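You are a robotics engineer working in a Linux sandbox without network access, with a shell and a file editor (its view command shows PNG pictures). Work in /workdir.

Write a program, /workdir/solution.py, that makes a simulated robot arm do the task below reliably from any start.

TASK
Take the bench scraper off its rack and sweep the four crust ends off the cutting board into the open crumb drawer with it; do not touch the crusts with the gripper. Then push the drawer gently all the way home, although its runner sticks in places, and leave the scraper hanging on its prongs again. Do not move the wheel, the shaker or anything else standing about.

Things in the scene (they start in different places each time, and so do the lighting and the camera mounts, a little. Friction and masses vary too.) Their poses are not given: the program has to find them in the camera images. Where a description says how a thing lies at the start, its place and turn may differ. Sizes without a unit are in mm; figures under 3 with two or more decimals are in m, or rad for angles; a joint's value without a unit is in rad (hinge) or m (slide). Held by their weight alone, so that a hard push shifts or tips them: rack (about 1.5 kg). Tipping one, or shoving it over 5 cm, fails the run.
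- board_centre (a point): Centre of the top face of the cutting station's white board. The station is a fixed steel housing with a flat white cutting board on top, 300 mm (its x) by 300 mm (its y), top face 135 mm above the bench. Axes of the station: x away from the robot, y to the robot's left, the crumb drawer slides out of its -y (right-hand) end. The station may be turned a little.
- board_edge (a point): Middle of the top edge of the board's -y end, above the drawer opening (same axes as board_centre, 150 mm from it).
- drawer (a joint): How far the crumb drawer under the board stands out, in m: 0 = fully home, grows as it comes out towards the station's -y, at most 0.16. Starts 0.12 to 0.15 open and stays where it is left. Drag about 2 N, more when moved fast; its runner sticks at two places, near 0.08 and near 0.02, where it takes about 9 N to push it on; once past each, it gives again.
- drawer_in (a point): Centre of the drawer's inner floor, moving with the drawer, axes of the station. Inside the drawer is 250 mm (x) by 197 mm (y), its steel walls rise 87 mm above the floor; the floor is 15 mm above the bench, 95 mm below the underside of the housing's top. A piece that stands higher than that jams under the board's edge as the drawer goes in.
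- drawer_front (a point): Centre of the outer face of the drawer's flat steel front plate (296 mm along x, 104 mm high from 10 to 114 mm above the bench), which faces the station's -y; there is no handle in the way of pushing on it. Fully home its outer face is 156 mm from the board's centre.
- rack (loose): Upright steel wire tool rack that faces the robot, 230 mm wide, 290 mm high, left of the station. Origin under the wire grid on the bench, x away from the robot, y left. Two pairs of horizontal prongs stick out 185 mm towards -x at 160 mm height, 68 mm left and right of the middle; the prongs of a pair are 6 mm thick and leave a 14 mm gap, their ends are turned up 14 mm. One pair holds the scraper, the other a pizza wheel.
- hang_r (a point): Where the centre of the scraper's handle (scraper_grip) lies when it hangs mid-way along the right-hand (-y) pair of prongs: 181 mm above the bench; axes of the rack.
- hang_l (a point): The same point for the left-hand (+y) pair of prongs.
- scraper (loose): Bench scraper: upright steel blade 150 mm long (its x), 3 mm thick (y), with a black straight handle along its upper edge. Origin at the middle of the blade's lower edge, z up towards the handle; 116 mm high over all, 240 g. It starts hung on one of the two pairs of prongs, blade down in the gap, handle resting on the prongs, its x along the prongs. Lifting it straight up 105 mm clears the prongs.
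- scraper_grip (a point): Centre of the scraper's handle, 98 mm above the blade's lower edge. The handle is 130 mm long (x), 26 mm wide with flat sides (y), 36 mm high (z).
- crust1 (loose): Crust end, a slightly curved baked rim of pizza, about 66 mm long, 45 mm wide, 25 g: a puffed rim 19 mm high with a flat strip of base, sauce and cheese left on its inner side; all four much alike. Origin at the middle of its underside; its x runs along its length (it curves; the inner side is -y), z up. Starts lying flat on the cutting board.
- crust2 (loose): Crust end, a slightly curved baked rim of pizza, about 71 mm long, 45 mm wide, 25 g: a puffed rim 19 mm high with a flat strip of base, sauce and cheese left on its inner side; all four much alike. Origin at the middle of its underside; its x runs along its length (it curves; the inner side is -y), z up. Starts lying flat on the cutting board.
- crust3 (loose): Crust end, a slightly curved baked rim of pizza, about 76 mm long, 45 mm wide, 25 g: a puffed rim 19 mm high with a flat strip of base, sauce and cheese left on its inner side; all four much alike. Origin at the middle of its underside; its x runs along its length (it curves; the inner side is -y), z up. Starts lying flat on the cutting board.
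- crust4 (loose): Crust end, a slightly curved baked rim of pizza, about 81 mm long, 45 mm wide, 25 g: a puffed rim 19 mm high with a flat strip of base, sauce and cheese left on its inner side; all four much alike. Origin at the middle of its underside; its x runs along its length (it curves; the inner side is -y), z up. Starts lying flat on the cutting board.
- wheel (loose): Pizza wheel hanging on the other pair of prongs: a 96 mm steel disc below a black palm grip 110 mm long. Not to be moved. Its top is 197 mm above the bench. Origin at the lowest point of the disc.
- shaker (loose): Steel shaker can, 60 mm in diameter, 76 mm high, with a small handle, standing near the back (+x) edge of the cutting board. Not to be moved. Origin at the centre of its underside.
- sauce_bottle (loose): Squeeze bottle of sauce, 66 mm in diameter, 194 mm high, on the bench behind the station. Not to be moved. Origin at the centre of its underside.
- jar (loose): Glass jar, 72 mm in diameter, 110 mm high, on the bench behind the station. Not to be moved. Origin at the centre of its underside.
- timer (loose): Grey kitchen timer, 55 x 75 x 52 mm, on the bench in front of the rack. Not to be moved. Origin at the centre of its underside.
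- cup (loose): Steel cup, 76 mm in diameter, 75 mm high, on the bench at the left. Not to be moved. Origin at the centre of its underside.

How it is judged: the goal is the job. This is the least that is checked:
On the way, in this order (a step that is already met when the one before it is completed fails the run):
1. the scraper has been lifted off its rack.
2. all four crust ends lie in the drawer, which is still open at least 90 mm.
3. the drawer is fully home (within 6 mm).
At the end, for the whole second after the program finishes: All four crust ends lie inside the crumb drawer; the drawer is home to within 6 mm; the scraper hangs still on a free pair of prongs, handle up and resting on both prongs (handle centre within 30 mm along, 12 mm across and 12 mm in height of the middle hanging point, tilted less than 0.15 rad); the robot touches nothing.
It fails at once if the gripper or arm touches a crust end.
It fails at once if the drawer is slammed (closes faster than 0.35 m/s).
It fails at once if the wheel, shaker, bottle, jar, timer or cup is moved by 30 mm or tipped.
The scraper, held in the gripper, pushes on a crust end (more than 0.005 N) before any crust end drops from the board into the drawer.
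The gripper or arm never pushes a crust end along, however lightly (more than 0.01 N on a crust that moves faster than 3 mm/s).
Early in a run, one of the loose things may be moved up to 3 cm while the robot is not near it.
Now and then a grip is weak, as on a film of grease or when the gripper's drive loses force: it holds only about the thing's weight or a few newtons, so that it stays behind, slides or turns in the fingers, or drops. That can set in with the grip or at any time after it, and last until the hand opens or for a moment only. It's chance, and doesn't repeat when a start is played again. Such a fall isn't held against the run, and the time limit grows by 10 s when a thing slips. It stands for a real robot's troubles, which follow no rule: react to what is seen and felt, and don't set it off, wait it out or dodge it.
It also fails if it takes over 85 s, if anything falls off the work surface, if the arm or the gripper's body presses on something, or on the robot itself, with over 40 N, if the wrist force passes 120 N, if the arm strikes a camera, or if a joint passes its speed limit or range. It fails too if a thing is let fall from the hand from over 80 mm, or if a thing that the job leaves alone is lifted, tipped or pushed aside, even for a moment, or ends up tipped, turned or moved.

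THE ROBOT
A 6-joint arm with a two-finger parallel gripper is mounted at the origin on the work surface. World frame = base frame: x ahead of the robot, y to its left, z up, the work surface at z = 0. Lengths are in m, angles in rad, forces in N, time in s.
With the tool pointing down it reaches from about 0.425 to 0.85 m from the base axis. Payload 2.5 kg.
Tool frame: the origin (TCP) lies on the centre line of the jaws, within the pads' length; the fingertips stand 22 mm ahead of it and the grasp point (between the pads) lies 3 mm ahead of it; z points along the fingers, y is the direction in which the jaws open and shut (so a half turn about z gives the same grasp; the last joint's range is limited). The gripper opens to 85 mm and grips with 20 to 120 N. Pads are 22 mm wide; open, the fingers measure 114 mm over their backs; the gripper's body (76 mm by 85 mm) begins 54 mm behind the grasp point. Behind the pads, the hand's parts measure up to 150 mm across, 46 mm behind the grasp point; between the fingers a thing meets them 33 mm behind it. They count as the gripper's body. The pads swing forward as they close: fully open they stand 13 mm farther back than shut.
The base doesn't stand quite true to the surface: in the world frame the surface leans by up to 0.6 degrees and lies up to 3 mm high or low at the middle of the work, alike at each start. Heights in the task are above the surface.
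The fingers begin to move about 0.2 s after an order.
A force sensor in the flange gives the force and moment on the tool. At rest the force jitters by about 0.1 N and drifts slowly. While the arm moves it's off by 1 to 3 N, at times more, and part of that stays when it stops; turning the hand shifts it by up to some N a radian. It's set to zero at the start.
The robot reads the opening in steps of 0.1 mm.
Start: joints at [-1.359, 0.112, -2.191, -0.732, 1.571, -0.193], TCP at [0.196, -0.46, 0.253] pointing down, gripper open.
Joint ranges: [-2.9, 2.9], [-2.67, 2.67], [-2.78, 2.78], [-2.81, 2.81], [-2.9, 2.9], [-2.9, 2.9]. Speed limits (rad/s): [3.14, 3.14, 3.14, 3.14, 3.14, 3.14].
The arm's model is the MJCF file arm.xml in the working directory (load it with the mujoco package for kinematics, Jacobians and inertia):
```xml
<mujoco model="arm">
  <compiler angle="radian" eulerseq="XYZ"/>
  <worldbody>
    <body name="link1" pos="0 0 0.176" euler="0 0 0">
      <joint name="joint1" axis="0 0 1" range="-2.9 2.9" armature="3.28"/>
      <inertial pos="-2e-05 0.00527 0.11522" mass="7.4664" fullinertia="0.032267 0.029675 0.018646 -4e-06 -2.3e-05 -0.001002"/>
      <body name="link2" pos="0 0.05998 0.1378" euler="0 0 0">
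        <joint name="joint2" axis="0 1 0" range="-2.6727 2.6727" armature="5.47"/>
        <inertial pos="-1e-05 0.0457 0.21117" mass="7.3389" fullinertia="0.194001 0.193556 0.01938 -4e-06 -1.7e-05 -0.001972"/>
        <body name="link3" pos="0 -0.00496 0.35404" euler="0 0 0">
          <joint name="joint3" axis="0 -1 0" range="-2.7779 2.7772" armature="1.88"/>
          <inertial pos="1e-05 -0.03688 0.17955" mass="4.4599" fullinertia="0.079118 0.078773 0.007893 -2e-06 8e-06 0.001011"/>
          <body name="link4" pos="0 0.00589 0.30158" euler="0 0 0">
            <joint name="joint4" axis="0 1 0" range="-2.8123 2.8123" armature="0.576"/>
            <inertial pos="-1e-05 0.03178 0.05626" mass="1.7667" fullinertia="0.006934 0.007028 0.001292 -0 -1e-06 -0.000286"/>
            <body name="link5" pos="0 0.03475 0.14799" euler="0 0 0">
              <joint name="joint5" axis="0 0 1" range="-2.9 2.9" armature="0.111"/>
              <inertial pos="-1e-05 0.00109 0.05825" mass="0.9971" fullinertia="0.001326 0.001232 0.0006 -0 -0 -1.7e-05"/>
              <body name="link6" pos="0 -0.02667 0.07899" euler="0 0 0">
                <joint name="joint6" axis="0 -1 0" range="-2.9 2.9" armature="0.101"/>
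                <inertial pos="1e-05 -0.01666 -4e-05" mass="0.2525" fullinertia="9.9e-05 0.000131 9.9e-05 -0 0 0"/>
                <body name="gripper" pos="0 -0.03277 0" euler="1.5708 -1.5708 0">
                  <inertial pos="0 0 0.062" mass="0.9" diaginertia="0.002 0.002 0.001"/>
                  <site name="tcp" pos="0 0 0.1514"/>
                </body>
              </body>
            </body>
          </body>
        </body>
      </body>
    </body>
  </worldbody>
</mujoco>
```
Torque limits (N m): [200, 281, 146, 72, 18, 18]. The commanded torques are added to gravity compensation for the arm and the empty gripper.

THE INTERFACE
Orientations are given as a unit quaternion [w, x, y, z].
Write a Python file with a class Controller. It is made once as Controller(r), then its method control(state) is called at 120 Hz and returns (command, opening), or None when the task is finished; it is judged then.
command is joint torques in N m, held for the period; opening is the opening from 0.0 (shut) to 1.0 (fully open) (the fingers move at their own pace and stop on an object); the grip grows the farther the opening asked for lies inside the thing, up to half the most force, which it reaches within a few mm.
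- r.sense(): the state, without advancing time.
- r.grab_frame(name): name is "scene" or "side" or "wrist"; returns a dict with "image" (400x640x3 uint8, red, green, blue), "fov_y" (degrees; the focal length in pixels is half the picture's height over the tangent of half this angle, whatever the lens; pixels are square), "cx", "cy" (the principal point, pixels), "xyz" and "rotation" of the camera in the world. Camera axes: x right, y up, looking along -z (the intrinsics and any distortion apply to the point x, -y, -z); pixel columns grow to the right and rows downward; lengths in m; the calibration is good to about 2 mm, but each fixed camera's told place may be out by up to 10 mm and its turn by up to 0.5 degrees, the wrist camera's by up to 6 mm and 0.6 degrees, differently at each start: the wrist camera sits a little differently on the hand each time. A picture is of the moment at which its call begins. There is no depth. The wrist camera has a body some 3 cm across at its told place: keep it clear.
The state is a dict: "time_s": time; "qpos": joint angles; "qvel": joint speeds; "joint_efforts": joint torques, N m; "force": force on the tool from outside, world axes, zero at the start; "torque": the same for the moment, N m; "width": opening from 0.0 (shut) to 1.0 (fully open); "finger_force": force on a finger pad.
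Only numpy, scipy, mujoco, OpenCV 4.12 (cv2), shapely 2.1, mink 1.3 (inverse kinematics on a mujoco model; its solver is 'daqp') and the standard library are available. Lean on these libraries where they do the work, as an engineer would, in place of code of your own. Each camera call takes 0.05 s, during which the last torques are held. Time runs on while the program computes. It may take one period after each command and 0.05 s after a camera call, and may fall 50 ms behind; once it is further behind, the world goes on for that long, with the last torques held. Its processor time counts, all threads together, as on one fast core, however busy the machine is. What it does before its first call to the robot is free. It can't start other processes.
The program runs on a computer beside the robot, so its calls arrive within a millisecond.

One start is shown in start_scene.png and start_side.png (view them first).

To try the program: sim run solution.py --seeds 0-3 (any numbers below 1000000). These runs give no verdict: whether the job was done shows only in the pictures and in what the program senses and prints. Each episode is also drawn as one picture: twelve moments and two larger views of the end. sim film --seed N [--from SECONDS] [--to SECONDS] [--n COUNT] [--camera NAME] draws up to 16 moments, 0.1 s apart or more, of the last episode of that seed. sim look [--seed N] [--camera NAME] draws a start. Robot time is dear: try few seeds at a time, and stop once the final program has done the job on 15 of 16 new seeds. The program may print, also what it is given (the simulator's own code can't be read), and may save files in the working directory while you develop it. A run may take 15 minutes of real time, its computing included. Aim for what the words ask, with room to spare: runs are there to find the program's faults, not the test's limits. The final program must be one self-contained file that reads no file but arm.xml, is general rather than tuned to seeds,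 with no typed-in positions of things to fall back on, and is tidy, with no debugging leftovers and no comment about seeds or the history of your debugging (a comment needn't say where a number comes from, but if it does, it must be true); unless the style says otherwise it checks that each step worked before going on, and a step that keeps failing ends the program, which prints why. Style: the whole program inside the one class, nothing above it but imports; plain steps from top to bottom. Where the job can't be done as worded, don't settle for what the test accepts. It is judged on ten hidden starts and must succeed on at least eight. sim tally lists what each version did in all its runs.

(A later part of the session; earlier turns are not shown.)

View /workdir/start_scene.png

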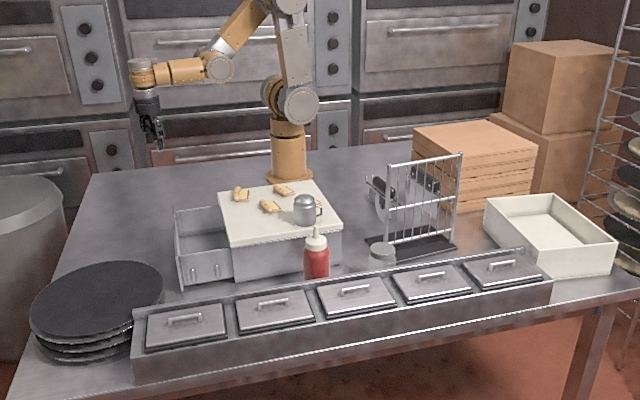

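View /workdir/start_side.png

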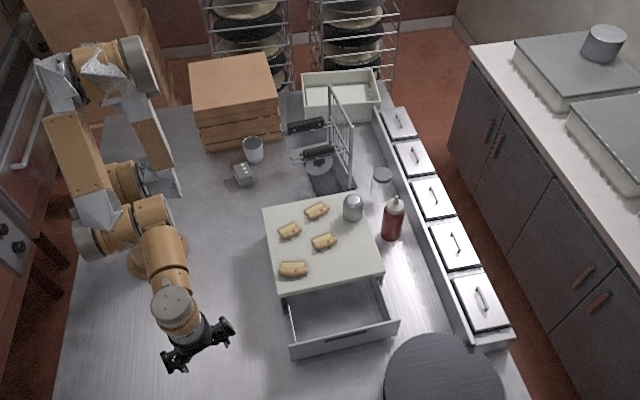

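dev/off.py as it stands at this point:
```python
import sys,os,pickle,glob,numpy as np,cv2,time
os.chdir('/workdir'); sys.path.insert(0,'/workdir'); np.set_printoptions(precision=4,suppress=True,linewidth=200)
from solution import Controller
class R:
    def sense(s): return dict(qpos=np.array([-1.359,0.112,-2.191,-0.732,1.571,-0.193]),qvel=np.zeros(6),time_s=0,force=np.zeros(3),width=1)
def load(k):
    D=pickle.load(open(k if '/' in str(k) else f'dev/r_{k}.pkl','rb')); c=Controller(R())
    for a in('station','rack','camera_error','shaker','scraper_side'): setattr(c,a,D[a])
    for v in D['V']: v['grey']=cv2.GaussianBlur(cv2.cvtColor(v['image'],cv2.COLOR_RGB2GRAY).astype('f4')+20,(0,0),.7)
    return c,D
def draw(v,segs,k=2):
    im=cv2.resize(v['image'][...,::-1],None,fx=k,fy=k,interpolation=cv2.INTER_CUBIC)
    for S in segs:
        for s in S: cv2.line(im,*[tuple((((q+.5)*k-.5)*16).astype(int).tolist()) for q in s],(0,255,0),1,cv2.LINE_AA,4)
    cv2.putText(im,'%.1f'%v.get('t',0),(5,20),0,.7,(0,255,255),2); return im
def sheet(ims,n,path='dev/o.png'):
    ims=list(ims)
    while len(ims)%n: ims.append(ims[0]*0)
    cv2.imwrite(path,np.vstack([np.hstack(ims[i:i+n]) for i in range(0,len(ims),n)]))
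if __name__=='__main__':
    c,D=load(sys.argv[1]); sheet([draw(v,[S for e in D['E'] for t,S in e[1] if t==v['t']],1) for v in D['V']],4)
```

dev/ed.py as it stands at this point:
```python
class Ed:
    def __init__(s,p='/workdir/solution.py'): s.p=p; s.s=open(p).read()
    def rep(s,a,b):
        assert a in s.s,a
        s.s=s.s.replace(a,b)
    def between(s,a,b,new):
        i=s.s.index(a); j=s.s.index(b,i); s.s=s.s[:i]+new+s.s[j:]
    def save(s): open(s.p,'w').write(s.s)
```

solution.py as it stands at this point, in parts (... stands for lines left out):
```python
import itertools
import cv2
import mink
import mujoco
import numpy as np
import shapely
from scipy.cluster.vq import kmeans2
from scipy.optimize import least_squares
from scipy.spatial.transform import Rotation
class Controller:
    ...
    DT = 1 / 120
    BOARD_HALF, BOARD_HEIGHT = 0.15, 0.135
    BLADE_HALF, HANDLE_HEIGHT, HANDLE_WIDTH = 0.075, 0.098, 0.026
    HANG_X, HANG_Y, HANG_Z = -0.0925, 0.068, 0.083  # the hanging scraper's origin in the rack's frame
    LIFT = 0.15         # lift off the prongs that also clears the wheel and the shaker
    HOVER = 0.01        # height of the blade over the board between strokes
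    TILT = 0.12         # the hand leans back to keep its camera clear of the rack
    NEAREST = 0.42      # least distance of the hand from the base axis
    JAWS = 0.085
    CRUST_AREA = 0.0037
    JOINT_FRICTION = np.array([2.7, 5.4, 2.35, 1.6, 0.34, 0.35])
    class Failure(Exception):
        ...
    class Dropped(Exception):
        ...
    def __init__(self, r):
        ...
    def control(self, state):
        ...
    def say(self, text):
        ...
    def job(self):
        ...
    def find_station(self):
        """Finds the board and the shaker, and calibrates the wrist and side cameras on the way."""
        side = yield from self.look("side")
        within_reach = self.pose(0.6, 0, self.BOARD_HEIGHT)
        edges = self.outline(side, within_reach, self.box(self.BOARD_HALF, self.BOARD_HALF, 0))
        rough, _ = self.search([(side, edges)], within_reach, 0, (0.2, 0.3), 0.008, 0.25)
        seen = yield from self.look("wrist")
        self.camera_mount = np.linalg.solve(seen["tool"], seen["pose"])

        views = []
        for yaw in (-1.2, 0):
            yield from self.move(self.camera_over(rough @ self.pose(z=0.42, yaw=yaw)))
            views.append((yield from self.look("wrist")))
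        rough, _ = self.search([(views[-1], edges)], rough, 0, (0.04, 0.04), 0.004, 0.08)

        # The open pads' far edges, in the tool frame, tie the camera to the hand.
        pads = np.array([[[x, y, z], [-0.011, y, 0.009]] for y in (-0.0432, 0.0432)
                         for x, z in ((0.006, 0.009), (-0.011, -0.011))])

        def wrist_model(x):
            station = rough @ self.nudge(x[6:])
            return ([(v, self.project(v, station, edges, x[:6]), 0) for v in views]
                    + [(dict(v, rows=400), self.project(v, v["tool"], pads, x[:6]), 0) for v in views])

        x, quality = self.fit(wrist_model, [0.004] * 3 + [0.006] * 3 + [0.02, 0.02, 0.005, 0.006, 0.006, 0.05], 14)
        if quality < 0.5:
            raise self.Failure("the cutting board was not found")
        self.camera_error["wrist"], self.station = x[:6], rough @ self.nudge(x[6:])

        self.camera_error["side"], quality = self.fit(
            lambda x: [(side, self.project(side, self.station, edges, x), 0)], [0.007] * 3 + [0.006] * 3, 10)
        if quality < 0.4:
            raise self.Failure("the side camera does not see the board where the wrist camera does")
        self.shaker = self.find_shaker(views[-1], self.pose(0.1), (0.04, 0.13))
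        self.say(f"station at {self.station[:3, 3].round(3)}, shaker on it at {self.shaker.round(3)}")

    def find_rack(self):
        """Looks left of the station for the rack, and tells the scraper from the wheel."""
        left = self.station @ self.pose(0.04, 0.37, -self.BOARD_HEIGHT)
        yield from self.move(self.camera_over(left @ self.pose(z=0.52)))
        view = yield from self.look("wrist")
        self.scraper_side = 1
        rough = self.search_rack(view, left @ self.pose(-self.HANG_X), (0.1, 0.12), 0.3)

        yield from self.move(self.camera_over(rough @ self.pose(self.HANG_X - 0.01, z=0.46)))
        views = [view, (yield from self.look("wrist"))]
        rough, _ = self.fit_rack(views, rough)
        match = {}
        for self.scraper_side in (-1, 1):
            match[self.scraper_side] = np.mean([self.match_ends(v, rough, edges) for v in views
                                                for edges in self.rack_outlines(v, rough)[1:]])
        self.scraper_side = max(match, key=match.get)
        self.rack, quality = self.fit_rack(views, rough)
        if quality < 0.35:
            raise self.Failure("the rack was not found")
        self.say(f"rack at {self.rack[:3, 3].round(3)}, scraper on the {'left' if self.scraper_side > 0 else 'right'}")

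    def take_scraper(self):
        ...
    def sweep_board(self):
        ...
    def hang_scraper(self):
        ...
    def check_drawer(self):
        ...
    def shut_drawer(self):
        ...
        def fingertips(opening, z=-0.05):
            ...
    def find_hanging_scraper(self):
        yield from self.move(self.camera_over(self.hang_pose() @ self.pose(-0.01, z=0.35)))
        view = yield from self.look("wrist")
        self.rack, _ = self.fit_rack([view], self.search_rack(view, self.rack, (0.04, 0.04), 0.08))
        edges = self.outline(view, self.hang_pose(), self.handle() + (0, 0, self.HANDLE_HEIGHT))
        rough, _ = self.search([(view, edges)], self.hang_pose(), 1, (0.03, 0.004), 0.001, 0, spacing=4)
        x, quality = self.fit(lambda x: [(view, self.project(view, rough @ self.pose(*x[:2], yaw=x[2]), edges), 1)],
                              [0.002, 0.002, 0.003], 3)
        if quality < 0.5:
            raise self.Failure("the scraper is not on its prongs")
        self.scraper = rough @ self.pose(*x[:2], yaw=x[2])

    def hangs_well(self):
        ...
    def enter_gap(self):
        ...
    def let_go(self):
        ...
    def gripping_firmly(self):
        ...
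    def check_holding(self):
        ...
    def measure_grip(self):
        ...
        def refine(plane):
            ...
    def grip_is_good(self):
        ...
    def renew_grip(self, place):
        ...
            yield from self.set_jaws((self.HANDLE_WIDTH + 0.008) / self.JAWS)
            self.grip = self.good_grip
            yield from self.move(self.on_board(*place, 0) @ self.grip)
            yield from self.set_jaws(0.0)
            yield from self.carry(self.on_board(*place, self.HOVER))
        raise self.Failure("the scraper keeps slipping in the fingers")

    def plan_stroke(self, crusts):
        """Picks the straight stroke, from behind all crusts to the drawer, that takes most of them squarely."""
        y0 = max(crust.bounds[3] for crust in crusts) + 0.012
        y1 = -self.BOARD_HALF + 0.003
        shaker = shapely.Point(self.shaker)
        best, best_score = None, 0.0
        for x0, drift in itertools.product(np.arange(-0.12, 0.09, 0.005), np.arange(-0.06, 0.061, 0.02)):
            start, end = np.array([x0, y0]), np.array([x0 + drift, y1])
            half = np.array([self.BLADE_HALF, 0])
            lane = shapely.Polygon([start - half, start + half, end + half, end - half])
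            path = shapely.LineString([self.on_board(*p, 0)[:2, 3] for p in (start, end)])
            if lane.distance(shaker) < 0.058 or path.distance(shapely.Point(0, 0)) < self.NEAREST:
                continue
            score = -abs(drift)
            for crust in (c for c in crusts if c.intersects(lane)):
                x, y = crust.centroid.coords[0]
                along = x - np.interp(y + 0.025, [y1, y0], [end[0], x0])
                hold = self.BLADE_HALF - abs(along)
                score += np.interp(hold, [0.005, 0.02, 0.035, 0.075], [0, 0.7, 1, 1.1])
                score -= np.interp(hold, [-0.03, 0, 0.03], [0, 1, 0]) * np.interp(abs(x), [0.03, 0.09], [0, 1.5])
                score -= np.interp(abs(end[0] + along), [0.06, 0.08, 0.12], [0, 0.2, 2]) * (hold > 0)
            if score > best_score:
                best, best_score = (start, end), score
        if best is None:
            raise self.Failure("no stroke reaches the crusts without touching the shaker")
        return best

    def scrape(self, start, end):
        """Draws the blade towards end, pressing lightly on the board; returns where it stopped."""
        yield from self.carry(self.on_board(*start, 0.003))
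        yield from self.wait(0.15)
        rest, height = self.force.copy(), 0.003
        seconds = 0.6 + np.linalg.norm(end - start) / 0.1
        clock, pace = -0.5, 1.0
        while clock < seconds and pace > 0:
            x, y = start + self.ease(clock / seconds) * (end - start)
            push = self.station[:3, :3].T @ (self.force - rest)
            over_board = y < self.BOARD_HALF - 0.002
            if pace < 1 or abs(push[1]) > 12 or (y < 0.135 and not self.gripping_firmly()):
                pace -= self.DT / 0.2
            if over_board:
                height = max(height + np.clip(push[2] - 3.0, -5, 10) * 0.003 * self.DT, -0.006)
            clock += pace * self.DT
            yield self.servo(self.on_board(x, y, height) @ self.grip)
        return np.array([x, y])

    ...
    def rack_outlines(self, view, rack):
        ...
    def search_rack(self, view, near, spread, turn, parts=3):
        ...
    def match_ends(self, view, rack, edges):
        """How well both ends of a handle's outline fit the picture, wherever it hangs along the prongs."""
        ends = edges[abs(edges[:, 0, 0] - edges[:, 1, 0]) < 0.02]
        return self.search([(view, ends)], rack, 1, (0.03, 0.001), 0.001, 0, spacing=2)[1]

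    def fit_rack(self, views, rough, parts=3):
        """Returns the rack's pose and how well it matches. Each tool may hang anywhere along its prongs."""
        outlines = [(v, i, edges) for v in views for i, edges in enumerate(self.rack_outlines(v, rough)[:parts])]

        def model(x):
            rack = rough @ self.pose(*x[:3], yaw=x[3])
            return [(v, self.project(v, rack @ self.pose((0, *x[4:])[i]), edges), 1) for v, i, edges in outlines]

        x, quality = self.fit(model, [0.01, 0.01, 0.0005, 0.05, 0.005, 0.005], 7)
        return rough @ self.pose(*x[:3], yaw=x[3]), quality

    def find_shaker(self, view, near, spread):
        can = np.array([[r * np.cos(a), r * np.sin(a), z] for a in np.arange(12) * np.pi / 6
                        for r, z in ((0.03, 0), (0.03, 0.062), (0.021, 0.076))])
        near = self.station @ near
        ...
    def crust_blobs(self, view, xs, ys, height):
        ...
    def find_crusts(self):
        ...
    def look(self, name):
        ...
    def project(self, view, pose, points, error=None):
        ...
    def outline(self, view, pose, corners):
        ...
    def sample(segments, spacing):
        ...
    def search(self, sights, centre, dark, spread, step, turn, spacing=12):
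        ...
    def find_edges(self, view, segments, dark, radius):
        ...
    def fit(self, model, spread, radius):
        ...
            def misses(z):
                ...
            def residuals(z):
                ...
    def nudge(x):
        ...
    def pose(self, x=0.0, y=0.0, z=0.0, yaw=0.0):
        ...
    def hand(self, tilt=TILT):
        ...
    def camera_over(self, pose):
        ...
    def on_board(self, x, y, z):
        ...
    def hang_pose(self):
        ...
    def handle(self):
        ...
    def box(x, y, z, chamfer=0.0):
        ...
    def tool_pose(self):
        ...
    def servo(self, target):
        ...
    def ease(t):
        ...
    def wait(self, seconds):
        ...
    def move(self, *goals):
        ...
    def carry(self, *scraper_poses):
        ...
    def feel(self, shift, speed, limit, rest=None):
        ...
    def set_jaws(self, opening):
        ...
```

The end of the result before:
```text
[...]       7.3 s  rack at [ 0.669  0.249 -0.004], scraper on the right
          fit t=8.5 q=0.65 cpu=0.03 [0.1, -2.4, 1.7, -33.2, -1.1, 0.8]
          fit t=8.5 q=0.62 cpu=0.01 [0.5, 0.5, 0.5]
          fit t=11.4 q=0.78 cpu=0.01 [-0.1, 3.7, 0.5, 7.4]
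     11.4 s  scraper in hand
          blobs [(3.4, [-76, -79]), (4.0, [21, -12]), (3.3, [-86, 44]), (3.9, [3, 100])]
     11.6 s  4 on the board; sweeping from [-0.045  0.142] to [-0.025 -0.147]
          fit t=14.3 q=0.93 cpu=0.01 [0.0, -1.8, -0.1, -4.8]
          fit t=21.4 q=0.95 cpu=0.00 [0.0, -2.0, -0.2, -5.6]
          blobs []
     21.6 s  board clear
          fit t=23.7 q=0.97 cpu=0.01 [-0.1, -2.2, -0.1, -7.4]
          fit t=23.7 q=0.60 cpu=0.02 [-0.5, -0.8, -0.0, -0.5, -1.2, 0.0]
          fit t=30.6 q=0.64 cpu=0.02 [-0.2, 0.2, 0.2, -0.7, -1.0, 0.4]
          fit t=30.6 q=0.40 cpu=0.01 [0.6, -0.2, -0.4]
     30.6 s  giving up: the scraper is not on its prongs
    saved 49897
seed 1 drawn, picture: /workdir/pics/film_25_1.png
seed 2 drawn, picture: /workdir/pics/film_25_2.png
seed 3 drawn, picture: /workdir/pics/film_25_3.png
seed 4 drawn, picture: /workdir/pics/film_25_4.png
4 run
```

```bash
cd /workdir; cat > dev/t13.py <<'E'
from off import *
c,D=load(96323); L=D['L']; Si=np.linalg.inv(c.station)
def show(a,b,n):
  for l in L[(L[:,0]>a)&(L[:,0]<b)][::n]: print(l[0].round(2),l[13:16].round(1),l[16:19].round(2),(l[19]*85).round(1),l[20].round(),((Si@np.r_[l[21:24],1])[:3]*1e3).round(1))
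show(11,19.5,18)
v=D['V'][-1]; ims=[draw(v,[],4)[500:1300,950:1750]]
c,D=load(49897)
for e in D['E']:
    if len(e[2])==3:
        v=[v for v in D['V'] if v['t']==e[1][0][0]][0]; ims.append(draw(v,[e[1][0][1]],4)[50:850,900:1700])
sheet(ims,3)
E
python dev/t13.py; sim film --seed 1 --from 15 --to 21 --n 12 --camera scene
```

View /workdir/dev/o.png

```text
11.01 [ 1.3  6.  -1.7] [0.04 0.15 0.11] 25.2 60.0 [ 56.7 259.   69.5]
11.16 [ 1.6  6.3 -2.2] [0.02 0.16 0.12] 25.2 60.0 [ 56.7 259.   71.6]
11.36 [ 1.8  6.1 -1.4] [0.04 0.14 0.11] 25.2 60.0 [ 56.7 259.   71.6]
11.56 [ 1.8  6.1 -2.2] [0.03 0.15 0.11] 25.2 60.0 [ 56.7 259.   71.7]
11.71 [ 1.7  5.8 -2.5] [0.02 0.13 0.12] 25.2 60.0 [ 56.7 259.   76.6]
11.86 [ 1.4  6.4 -1.6] [0.03 0.14 0.11] 25.2 60.0 [ 56.7 259.   92. ]
12.01 [ 2.7  5.2 -2. ] [0.03 0.15 0.11] 25.2 60.0 [ 56.7 259.  117.5]
12.16 [ 2.   6.7 -2.1] [0.04 0.15 0.11] 25.2 60.0 [ 56.7 259.  147.8]
12.31 [ 2.1  6.5 -1.5] [0.05 0.13 0.11] 25.2 60.0 [ 56.6 258.9 176.2]
12.46 [ 2.1  7.  -0.6] [0.07 0.1  0.13] 25.2 60.0 [ 53.5 256.1 196.3]
12.61 [ 2.4  7.5 -0.4] [0.08 0.08 0.12] 25.2 60.0 [ 42.3 245.9 205.2]
12.76 [ 1.5  6.9 -0.3] [0.05 0.1  0.12] 25.6 23.0 [ 22.5 228.  206.1]
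12.91 [ 2.4  6.8 -1.6] [0.03 0.15 0.13] 24.8 65.0 [ -2.9 204.9 205.8]
13.06 [ 1.2  6.9 -1.2] [0.   0.15 0.13] 24.8 65.0 [-29.1 181.1 205.5]
13.21 [1.8 6.7 0.9] [-0.03  0.15  0.12] 24.8 65.0 [-50.9 161.4 204.2]
13.36 [ 1.5  6.4 -0.1] [-0.03  0.16  0.12] 24.8 65.0 [-64.6 148.9 196. ]
13.51 [1.1 6.6 0.1] [-0.01  0.14  0.13] 24.8 65.0 [-69.7 144.3 179.6]
13.66 [ 2.   6.7 -0.6] [-0.01  0.12  0.12] 24.8 65.0 [-70.  144.  159.4]
13.81 [ 1.9  6.4 -1.4] [0.02 0.13 0.12] 24.8 65.0 [-70.  144.  142.3]
13.96 [ 1.1  7.1 -1. ] [0.02 0.13 0.13] 24.8 65.0 [-70.  144.  133.4]
14.11 [ 1.4  6.5 -0.4] [-0.01  0.13  0.12] 24.8 65.0 [-70. 144. 132.]
14.31 [ 1.7  6.9 -0.2] [0.01 0.13 0.12] 24.8 65.0 [-70.  144.  131.9]
14.46 [ 1.1  7.3 -1.1] [0.02 0.14 0.12] 24.8 65.0 [-69.9 144.  128.7]
14.61 [ 1.3  7.  -0.7] [0.02 0.14 0.12] 24.8 65.0 [-69.8 144.  121.5]
14.76 [ 1.4  7.1 -1.4] [0.02 0.14 0.12] 24.8 65.0 [-69.7 144.  116.2]
14.91 [ 1.1  6.9 -0.4] [0.02 0.12 0.13] 24.8 65.0 [-69.7 144.  115.4]
15.06 [1.7 6.9 0.7] [-0.01  0.07  0.12] 24.8 65.0 [-69.7 144.  115.1]
15.21 [0.9 6.5 2. ] [0.07 0.33 0.11] 24.8 66.0 [-69.7 144.  114.9]
15.36 [1.1 7.1 2.3] [0.12 0.3  0.1 ] 24.8 66.0 [-69.7 144.  114.8]
15.51 [1.2 7.3 2.6] [0.13 0.28 0.11] 24.8 66.0 [-69.7 144.  114.9]
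15.66 [1.3 7.3 2.6] [0.14 0.27 0.11] 24.8 66.0 [-69.7 143.9 114.9]
15.81 [2.  8.2 3.9] [0.26 0.2  0.07] 24.8 66.0 [-69.6 142.8 115.1]
15.96 [0.7 8.1 3.1] [0.26 0.4  0.09] 24.8 66.0 [-69.2 139.8 115.7]
16.11 [0.7 7.1 1.6] [0.19 0.35 0.09] 24.8 66.0 [-68.4 134.4 115.4]
16.26 [1.  8.4 2. ] [0.22 0.36 0.12] 24.8 66.0 [-67.3 126.  115.1]
16.41 [1. 8. 2.] [0.21 0.35 0.1 ] 24.8 66.0 [-65.7 114.7 114.9]
16.56 [0.9 8.1 1.3] [0.25 0.4  0.1 ] 24.8 66.0 [-63.7 100.4 114.6]
16.71 [1.  8.4 2.1] [0.25 0.38 0.11] 24.8 66.0 [-61.4  83.4 114.7]
16.86 [1.4 8.4 1.9] [0.27 0.39 0.1 ] 24.8 66.0 [-58.8  64.1 114.7]
17.01 [1.2 7.7 1.8] [0.2  0.33 0.11] 24.8 66.0 [-55.8  43.  114.7]
17.16 [1.3 8.6 2.5] [0.25 0.39 0.1 ] 24.8 66.0 [-52.8  20.6 114.5]
17.31 [1.6 8.  1.2] [0.21 0.36 0.1 ] 24.8 66.0 [-49.6  -2.5 114.3]
17.46 [1.5 7.9 3.4] [0.26 0.35 0.1 ] 24.8 66.0 [-46.4 -25.5 114.3]
17.61 [0.  8.2 2.4] [0.28 0.37 0.1 ] 24.8 66.0 [-43.4 -47.8 114.2]
17.76 [1.  8.  2.2] [0.23 0.35 0.1 ] 24.8 66.0 [-40.5 -68.8 114.1]
17.91 [1.2 7.9 1.6] [0.2  0.35 0.1 ] 24.8 66.0 [-37.8 -88.  114.1]
18.06 [ 2.   7.4 -0.3] [0.02 0.14 0.12] 24.8 66.0 [ -35.5 -104.7  113.4]
18.21 [0.8 7.9 1.5] [0.24 0.2  0.14] 24.8 67.0 [ -33.6 -118.8  113. ]
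18.36 [1.1 8.1 2.6] [0.28 0.1  0.15] 24.8 68.0 [ -32.1 -129.8  112.9]
18.51 [0.7 7.9 2.4] [0.26 0.11 0.16] 24.8 68.0 [ -31.  -137.9  113. ]
18.66 [1.4 7.6 2.2] [0.24 0.11 0.15] 24.8 68.0 [ -30.3 -143.2  113. ]
18.81 [1.3 7.9 2. ] [0.27 0.11 0.15] 24.8 68.0 [ -29.9 -145.9  113. ]
18.96 [1.4 7.4 2.1] [0.24 0.15 0.14] 24.8 68.0 [ -29.7 -146.9  112.9]
19.11 [0.9 7.2 2.5] [0.21 0.13 0.14] 24.8 68.0 [ -29.7 -147.   112.9]
19.26 [ 1.5  6.5 -2.4] [0.04 0.17 0.13] 24.8 67.0 [ -29.7 -147.   115.5]
19.41 [ 1.6  6.7 -1.8] [0.04 0.15 0.12] 24.8 67.0 [ -29.7 -147.   120.5]
picture: /workdir/pics/part_0_1.png
```

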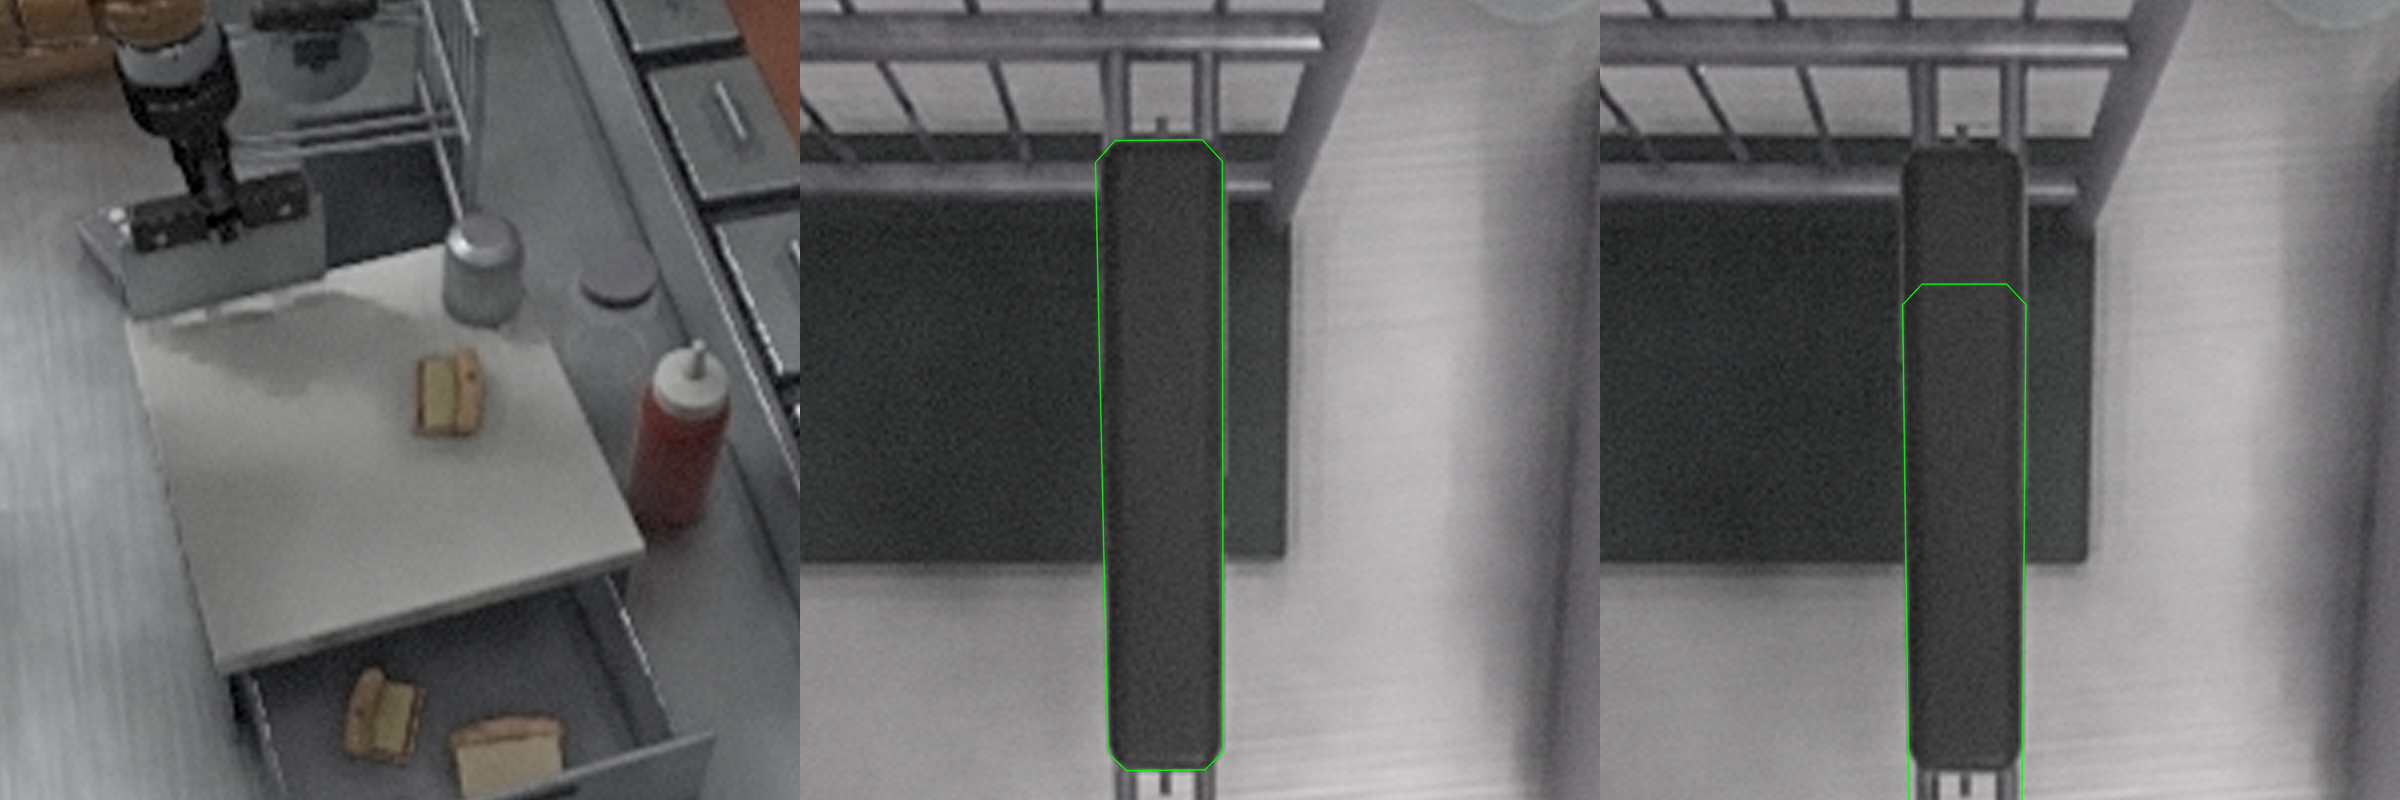

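```bash
cd /workdir; python - <<'E'
import sys; sys.path.insert(0,'dev')
from ed import Ed
e=Ed(); rep=e.rep; between=e.between
rep('''        for yaw in (-1.2, 0):
            yield from self.move(self.camera_over(rough @ self.pose(z=0.42, yaw=yaw)))''','''        for x, y, yaw in ((-0.06, -0.08, -1.2), (0, 0.13, 0)):
            yield from self.move(self.camera_over(rough @ self.pose(x, y, 0.42, yaw)))''')
rep("self.match_ends(v, rough, edges) for","self.match_ends(v, rough, edges)[1] for")
rep('''"""How well both ends of a handle's outline fit the picture, wherever it hangs along the prongs."""''','''"""Slides a handle's outline along the prongs; returns where its two ends fit best, and how well."""''')
rep("(0.03, 0.001), 0.001, 0, spacing=2)[1]","(0.03, 0.001), 0.001, 0, spacing=2)")
rep("rough, _ = self.search([(view, edges)], self.hang_pose(), 1, (0.03, 0.004), 0.001, 0, spacing=4)","rough, _ = self.match_ends(view, self.hang_pose(), edges)")
rep('''                              [0.002, 0.002, 0.003], 3)
        if quality < 0.5:''','''                              [0.002, 0.002, 0.003], 4)
        if quality < 0.35:''')
rep("rack = rough @ self.pose(*x[:3], yaw=x[3])","rack = rough @ self.pose(*x[:2], yaw=x[2])")
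rep("(0, *x[4:])[i]","(0, *x[3:])[i]")
rep('''[0.01, 0.01, 0.0005, 0.05, 0.005, 0.005], 7)
        return rough @ self.pose(*x[:3], yaw=x[3]), quality''','''[0.01, 0.01, 0.05, 0.005, 0.005], 7)
        return rough @ self.pose(*x[:2], yaw=x[2]), quality''')
between("    def plan_stroke","    def scrape",'''    def plan_stroke(self, crusts, now=None):
        """Picks the straight stroke from behind all crusts to the drawer that holds them most squarely.

        Places of the blade are (x, y, yaw) on the board. now is where it is, if it is down there already.
        """
        shaker = shapely.Point(self.shaker)
        corners = shapely.get_coordinates(crusts)
        centres = shapely.get_coordinates(shapely.centroid(crusts))
        best, best_score = None, -np.inf
        for x0, yaw in itertools.product(np.arange(-0.11, 0.08, 0.005), (-0.5, -0.25, 0, 0.25)):
            along, back = np.array([np.cos(yaw), np.sin(yaw)]), np.array([-np.sin(yaw), np.cos(yaw)])
            start = np.array([x0, ((corners @ back).max() + 0.008 - x0 * back[0]) / back[1], yaw])
            if start[1] > 0.2 or (now is not None and self.swept(now, start).distance(shaker) < 0.04):
                continue
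            for drift in np.arange(-0.06, 0.061, 0.02):
                end = np.array([x0 + drift, -self.BOARD_HALF + 0.003, 0])
                lane = self.swept(start, end)
                room = lane.distance(shaker)
                if room < 0.04 or self.nearest(start, end) < self.NEAREST:
                    continue
                score = -2 * abs(drift) - 0.4 * abs(yaw) - 10 * max(start[1] - 0.145, 0) - 40 * max(0.058 - room, 0)
                for x, y in centres[shapely.intersects(crusts, lane)]:
                    met = start + (end - start) * np.clip((start[1] - y - 0.025) / (start[1] - end[1]), 0, 1)
                    offset = (x - met[0]) * np.cos(met[2]) + (y - met[1]) * np.sin(met[2])
                    hold = self.BLADE_HALF - abs(offset)
                    score += np.interp(hold, [0, 0.012, 0.025, 0.075], [0, 0.6, 1, 1.15])
                    score -= np.interp(hold, [-0.04, -0.005, 0.005, 0.025], [0, 1, 1, 0]) * (0.6 + 10 * max(abs(x) - 0.05, 0))
                    score -= np.interp(abs(end[0] + offset), [0.06, 0.08, 0.12], [0, 0.2, 2]) * (hold > 0)
                if score > best_score and shapely.intersects(crusts, lane).any():
                    best, best_score = (start, end), score
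        if best is None:
            raise self.Failure("no stroke reaches the crusts without touching the shaker")
        return best

    def swept(self, a, b):
        """The part of the board that the blade passes over between two places."""
        ends = [(x + s * np.cos(yaw), y + s * np.sin(yaw)) for x, y, yaw in (a, b) for s in (-self.BLADE_HALF, self.BLADE_HALF)]
        return shapely.convex_hull(shapely.multipoints(ends))

    def nearest(self, a, b):
        path = np.array([[*a[:2], 0, 1], [*b[:2], 0, 1]]) @ self.station[:2].T
        return shapely.distance(shapely.linestrings(path), shapely.points(0, 0))

''')
e.save()
E
cat > dev/plansim.py <<'E'
import os; os.environ['OMP_NUM_THREADS']='1'; os.environ['OPENBLAS_NUM_THREADS']='1'
from off import *
import mujoco, shapely, collections
from multiprocessing import Pool
def crust_pts(L):
    h=L/2-.0095; rim=[(u*h,.013-.006*u*u) for u in (-1,-.33,.33,1)]; return rim,(L/2-.008)
def build(rng):
    mu=rng.uniform(.3,.8); mb=rng.uniform(.2,.7); op=rng.uniform(.12,.15); Ls=rng.permutation([.066,.071,.076,.081])
    while 1:
        P=np.array([[-.083,-.075],[.01,-.015],[-.083,.045],[.01,.098]])+rng.uniform(-1,1,(4,2))*[[.008,.008],[.015,.01],[.008,.008],[.015,.012]]
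        sh=np.array([rng.uniform(.107,.117),rng.uniform(-.025,.095)])
        if rng.random()<.4:
            a=rng.uniform(0,6.28); P[rng.integers(4)]+=rng.uniform(.015,.03)*np.array([np.cos(a),np.sin(a)])
        Y=np.pi+rng.uniform(-.45,.45,4); polys=[poly(L,*p,y) for L,p,y in zip(Ls,P,Y)]
        if all(a.distance(b)>.002 for i,a in enumerate(polys) for b in polys[:i]) and all(a.distance(shapely.Point(sh))>.033 for a in polys): break
    B=''
    for L,p,y in zip(Ls,P,Y):
        rim,hb=crust_pts(L); B+=f'<body pos="{p[0]} {p[1]} .0002" euler="0 0 {y}"><freejoint/><geom type="box" size="{hb} .016 .003" pos="0 -.0065 .003" mass=".01"/>'
        for a,b in zip(rim,rim[1:]): B+=f'<geom type="capsule" size=".0095" fromto="{a[0]} {a[1]} .0095 {b[0]} {b[1]} .0095" mass=".005"/>'
        B+='</body>'
    f=-.15-op; ha=np.pi/2+rng.uniform(-.9,.9)
    x=f'''<mujoco><compiler angle="radian"/><option timestep=".002" cone="elliptic" integrator="implicitfast"/><default><geom friction=".1" solref=".006 1"/></default><worldbody>
<geom type="plane" size="1 1 1" pos="0 0 -.135" friction=".5"/><geom type="box" size=".15 .15 .0125" pos="0 0 -.0125" friction="{mu}"/>
<geom type="box" size=".125 .1 .005" pos="0 {f+.1} -.125" friction=".5"/><geom type="box" size=".148 .003 .052" pos="0 {f-.003} -.073"/><geom type="box" size=".125 .002 .044" pos="0 {f+.199} -.077"/>
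<geom type="box" size=".002 .1 .044" pos=".127 {f+.1} -.077" friction=".4"/><geom type="box" size=".002 .1 .044" pos="-.127 {f+.1} -.077" friction=".4"/>
{B}<body pos="{sh[0]} {sh[1]} .038" euler="0 0 {ha}"><freejoint/><geom type="cylinder" size=".03 .038" mass=".15"/><geom type="box" size=".009 .003 .018" pos=".039 0 0" mass=".005"/></body>
<body pos="0 0 .0405"><joint type="slide" axis="1 0 0"/><joint type="slide" axis="0 1 0"/><joint axis="0 0 1"/><geom type="box" size=".075 .0015 .04" mass="500" friction="{mb}"/></body></worldbody></mujoco>'''
    return mujoco.MjModel.from_xml_string(x),Ls,sh,f
def poly(L,x,y,a):
    rim,hb=crust_pts(L); g=shapely.union(shapely.LineString(rim).buffer(.0095,2),shapely.box(-hb,-.0225,hb,.01)).convex_hull
    import shapely.affinity as A; return A.translate(A.rotate(g,a,(0,0),True),x,y)
C=Controller(R())
def trial(seed):
    rng=np.random.default_rng(seed); m,Ls,sh,f=build(rng); d=mujoco.MjData(m); c=C
    c.station=c.pose(rng.uniform(.5,.56),rng.uniform(-.145,-.08),.13,rng.uniform(-.12,.12)); c.shaker=sh+rng.normal(0,.001,2)
    def go(a,b,T):
        prev=a
        for t in np.arange(0,T,.002):
            p=a+(b-a)*c.ease(t/T); d.qpos[-3:]=prev; d.qvel[-3:]=(p-prev)/.002; prev=p; mujoco.mj_step(m,d)
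    now=None; log=[]; cpu=0
    for k in range(7):
        Q=d.qpos[:28].reshape(4,7); cr=[]
        for L,q in zip(Ls,Q):
            if q[2]>-.01: cr.append(poly(L,*(q[:2]+rng.normal(0,.002,2)+[0,.002]),2*np.arctan2(q[6],q[3])).buffer(.003,1))
        if not cr: break
        try: t=time.process_time(); s,e=c.plan_stroke(cr,now); cpu=max(cpu,time.process_time()-t)
        except c.Failure: return 'noplan',k,seed,log+[Q[:,:3].round(3).tolist(),sh],cpu
        log.append((Q[:,:2].round(3).tolist(),s.round(3),e.round(3)))
        if now is not None: go(now,s,1.2)
        go(s,e,.6+np.linalg.norm((e-s)[:2])/.1); go(e,e,.5)
        now=s+(e-s)*max(0,(s[1]-.135)/(s[1]-e[1])); go(e,now,1.5)
    else: return 'many',7,seed,log,cpu
    Q=d.qpos[:28].reshape(4,7)
    if np.linalg.norm(d.qpos[28:30]-sh)>.001: return 'shaker',k,seed,log+[sh],cpu
    if not all(abs(q[0])<.125 and f<q[1]<f+.2 for q in Q): return 'out',k,seed,log+[Q[:,:3].round(3).tolist()],cpu
    top=max(d.geom_xpos[g][2]+(abs(d.geom_xmat[g][6:])@m.geom_size[g] if m.geom_type[g]==6 else abs(d.geom_xmat[g][8])*m.geom_size[g][1]+.0095) for g in range(7,23))
    return ('high' if top>-.025 else 'ok'),k,seed,log,cpu
if __name__=='__main__':
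    Rr=Pool(4).map(trial,range(int(sys.argv[1])))
    print(sorted(collections.Counter((r[0],r[1]) for r in Rr).items()),'cpu',max(r[4] for r in Rr))
    for r in [r for r in Rr if r[0]!='ok'][:int(sys.argv[2])]:
        print(r[:3]); [print('   ',l) for l in r[3][:4]]
E
time python dev/plansim.py 400 10
```

```text
[(('high', 2), 2), (('many', 7), 3), (('ok', 1), 316), (('ok', 2), 44), (('ok', 3), 6), (('ok', 4), 5), (('out', 1), 2), (('out', 2), 15), (('out', 3), 5), (('out', 4), 1), (('shaker', 3), 1)] cpu 0.08507070699999986
('out', 2, 17)
    ([[-0.085, -0.076], [0.013, -0.01], [-0.105, 0.035], [0.013, 0.088]], array([-0.045,  0.174, -0.5  ]), array([-0.025, -0.147,  0.   ]))
    ([[-0.073, -0.201], [-0.008, -0.176], [-0.137, -0.053], [-0.013, -0.217]], array([-0.09 , -0.026, -0.5  ]), array([-0.03 , -0.147,  0.   ]))
    [[-0.073, -0.201, -0.105], [-0.008, -0.176, -0.098], [-0.209, -0.08, -0.12], [-0.013, -0.217, -0.105]]
('out', 1, 25)
    ([[-0.088, -0.067], [0.019, -0.023], [-0.087, 0.049], [0.023, 0.094]], array([-0.03 ,  0.174, -0.5  ]), array([-0.03 , -0.147,  0.   ]))
    [[-0.084, -0.223, -0.105], [0.027, -0.173, -0.105], [-0.179, -0.162, -0.12], [-0.024, -0.196, -0.105]]
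('out', 1, 64)
    ([[-0.09, -0.067], [0.014, -0.022], [-0.09, 0.044], [0.012, 0.103]], array([-0.03 ,  0.178, -0.5  ]), array([-0.03 , -0.147,  0.   ]))
    [[-0.074, -0.205, -0.099], [-0.02, -0.192, -0.105], [-0.212, -0.069, -0.12], [-0.039, -0.234, -0.105]]
('out', 4, 71)
    ([[-0.118, -0.083], [0.001, -0.013], [-0.09, 0.05], [0.006, 0.094]], array([-0.045,  0.144, -0.25 ]), array([ 0.015, -0.147,  0.   ]))
    ([[-0.136, -0.112], [-0.031, -0.212], [-0.068, -0.181], [0.054, -0.194]], array([-0.085, -0.082, -0.5  ]), array([-0.025, -0.147,  0.   ]))
    ([[-0.141, -0.149], [-0.031, -0.212], [-0.068, -0.181], [0.054, -0.194]], array([-0.075, -0.123, -0.5  ]), array([-0.015, -0.147,  0.   ]))
    ([[-0.142, -0.153], [-0.031, -0.212], [-0.068, -0.181], [0.054, -0.194]], array([-0.08 , -0.129, -0.5  ]), array([-0.02 , -0.147,  0.   ]))
('out', 2, 75)
    ([[-0.079, -0.068], [0.023, -0.008], [-0.091, 0.044], [0.02, 0.087]], array([-0.025,  0.166, -0.5  ]), array([-0.025, -0.147,  0.   ]))
    ([[-0.087, -0.189], [0.046, -0.204], [-0.13, -0.104], [-0.012, -0.175]], array([-0.095, -0.071, -0.5  ]), array([-0.035, -0.147,  0.   ]))
    [[-0.087, -0.189, -0.105], [0.046, -0.204, -0.105], [-0.191, -0.303, -0.12], [-0.012, -0.175, -0.105]]
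('out', 3, 80)
    ([[-0.087, -0.073], [0.018, -0.01], [-0.112, 0.045], [0.004, 0.101]], array([-0.045,  0.18 , -0.5  ]), array([-0.025, -0.147,  0.   ]))
    ([[-0.127, -0.136], [0.034, -0.172], [-0.134, -0.02], [-0.047, -0.182]], array([-0.08 ,  0.004, -0.5  ]), array([-0.02 , -0.147,  0.   ]))
    ([[-0.127, -0.136], [0.034, -0.172], [-0.149, 0.011], [-0.047, -0.182]], array([-0.08 , -0.107, -0.5  ]), array([-0.02 , -0.147,  0.   ]))
    [[-0.204, -0.193, -0.12], [0.034, -0.172, -0.105], [-0.149, 0.011, -0.135], [-0.047, -0.182, -0.105]]
('out', 3, 88)
    ([[-0.064, -0.096], [0.004, -0.021], [-0.09, 0.043], [0.015, 0.101]], array([-0.03 ,  0.169, -0.5  ]), array([-0.03 , -0.147,  0.   ]))
    ([[-0.097, -0.195], [-0.039, -0.227], [-0.134, -0.083], [0.015, -0.189]], array([-0.09 , -0.047, -0.5  ]), array([-0.03 , -0.147,  0.   ]))
    ([[-0.097, -0.195], [-0.039, -0.227], [-0.147, -0.142], [0.015, -0.189]], array([-0.085, -0.115, -0.5  ]), array([-0.025, -0.147,  0.   ]))
    [[-0.097, -0.195, -0.105], [-0.039, -0.227, -0.105], [-0.215, -0.159, -0.12], [0.015, -0.189, -0.105]]
('out', 2, 89)
    ([[-0.077, -0.071], [0.015, -0.019], [-0.088, 0.025], [0.023, 0.107]], array([-0.045,  0.137,  0.25 ]), array([-0.025, -0.147,  0.   ]))
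    ([[-0.067, -0.215], [0.219, -0.681], [-0.065, -0.173], [0.073, -0.08]], array([ 0.05 , -0.032,  0.   ]), array([ 0.03 , -0.147,  0.   ]))
    [[-0.067, -0.216, -0.105], [0.219, -0.681, -0.12], [-0.065, -0.173, -0.098], [0.063, -0.173, -0.105]]
('out', 2, 120)
    ([[-0.082, -0.074], [0.006, -0.005], [-0.097, 0.036], [0.009, 0.094]], array([-0.04 ,  0.168, -0.5  ]), array([-0.02 , -0.147,  0.   ]))
    ([[-0.064, -0.176], [0.015, -0.177], [-0.131, -0.034], [-0.056, -0.205]], array([-0.1  ,  0.001, -0.5  ]), array([-0.04 , -0.147,  0.   ]))
    [[-0.064, -0.176, -0.097], [0.015, -0.177, -0.105], [-0.184, -0.101, -0.12], [-0.056, -0.206, -0.105]]
('out', 3, 125)
    ([[-0.08, -0.056], [0.021, -0.019], [-0.089, 0.047], [0.017, 0.091]], array([-0.025,  0.162, -0.5  ]), array([-0.025, -0.147,  0.   ]))
    ([[-0.082, -0.198], [-0.0, -0.188], [-0.136, -0.107], [-0.004, -0.223]], array([-0.085, -0.081, -0.5  ]), array([-0.025, -0.147,  0.   ]))
    ([[-0.082, -0.198], [-0.0, -0.188], [-0.145, -0.127], [-0.004, -0.223]], array([-0.11 , -0.105, -0.5  ]), array([-0.05 , -0.147,  0.   ]))
    [[-0.082, -0.198, -0.105], [-0.0, -0.188, -0.098], [-0.164, -0.138, -0.135], [-0.004, -0.223, -0.105]]

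real	0m29.480s
user	1m53.836s
sys	0m0.171s
```

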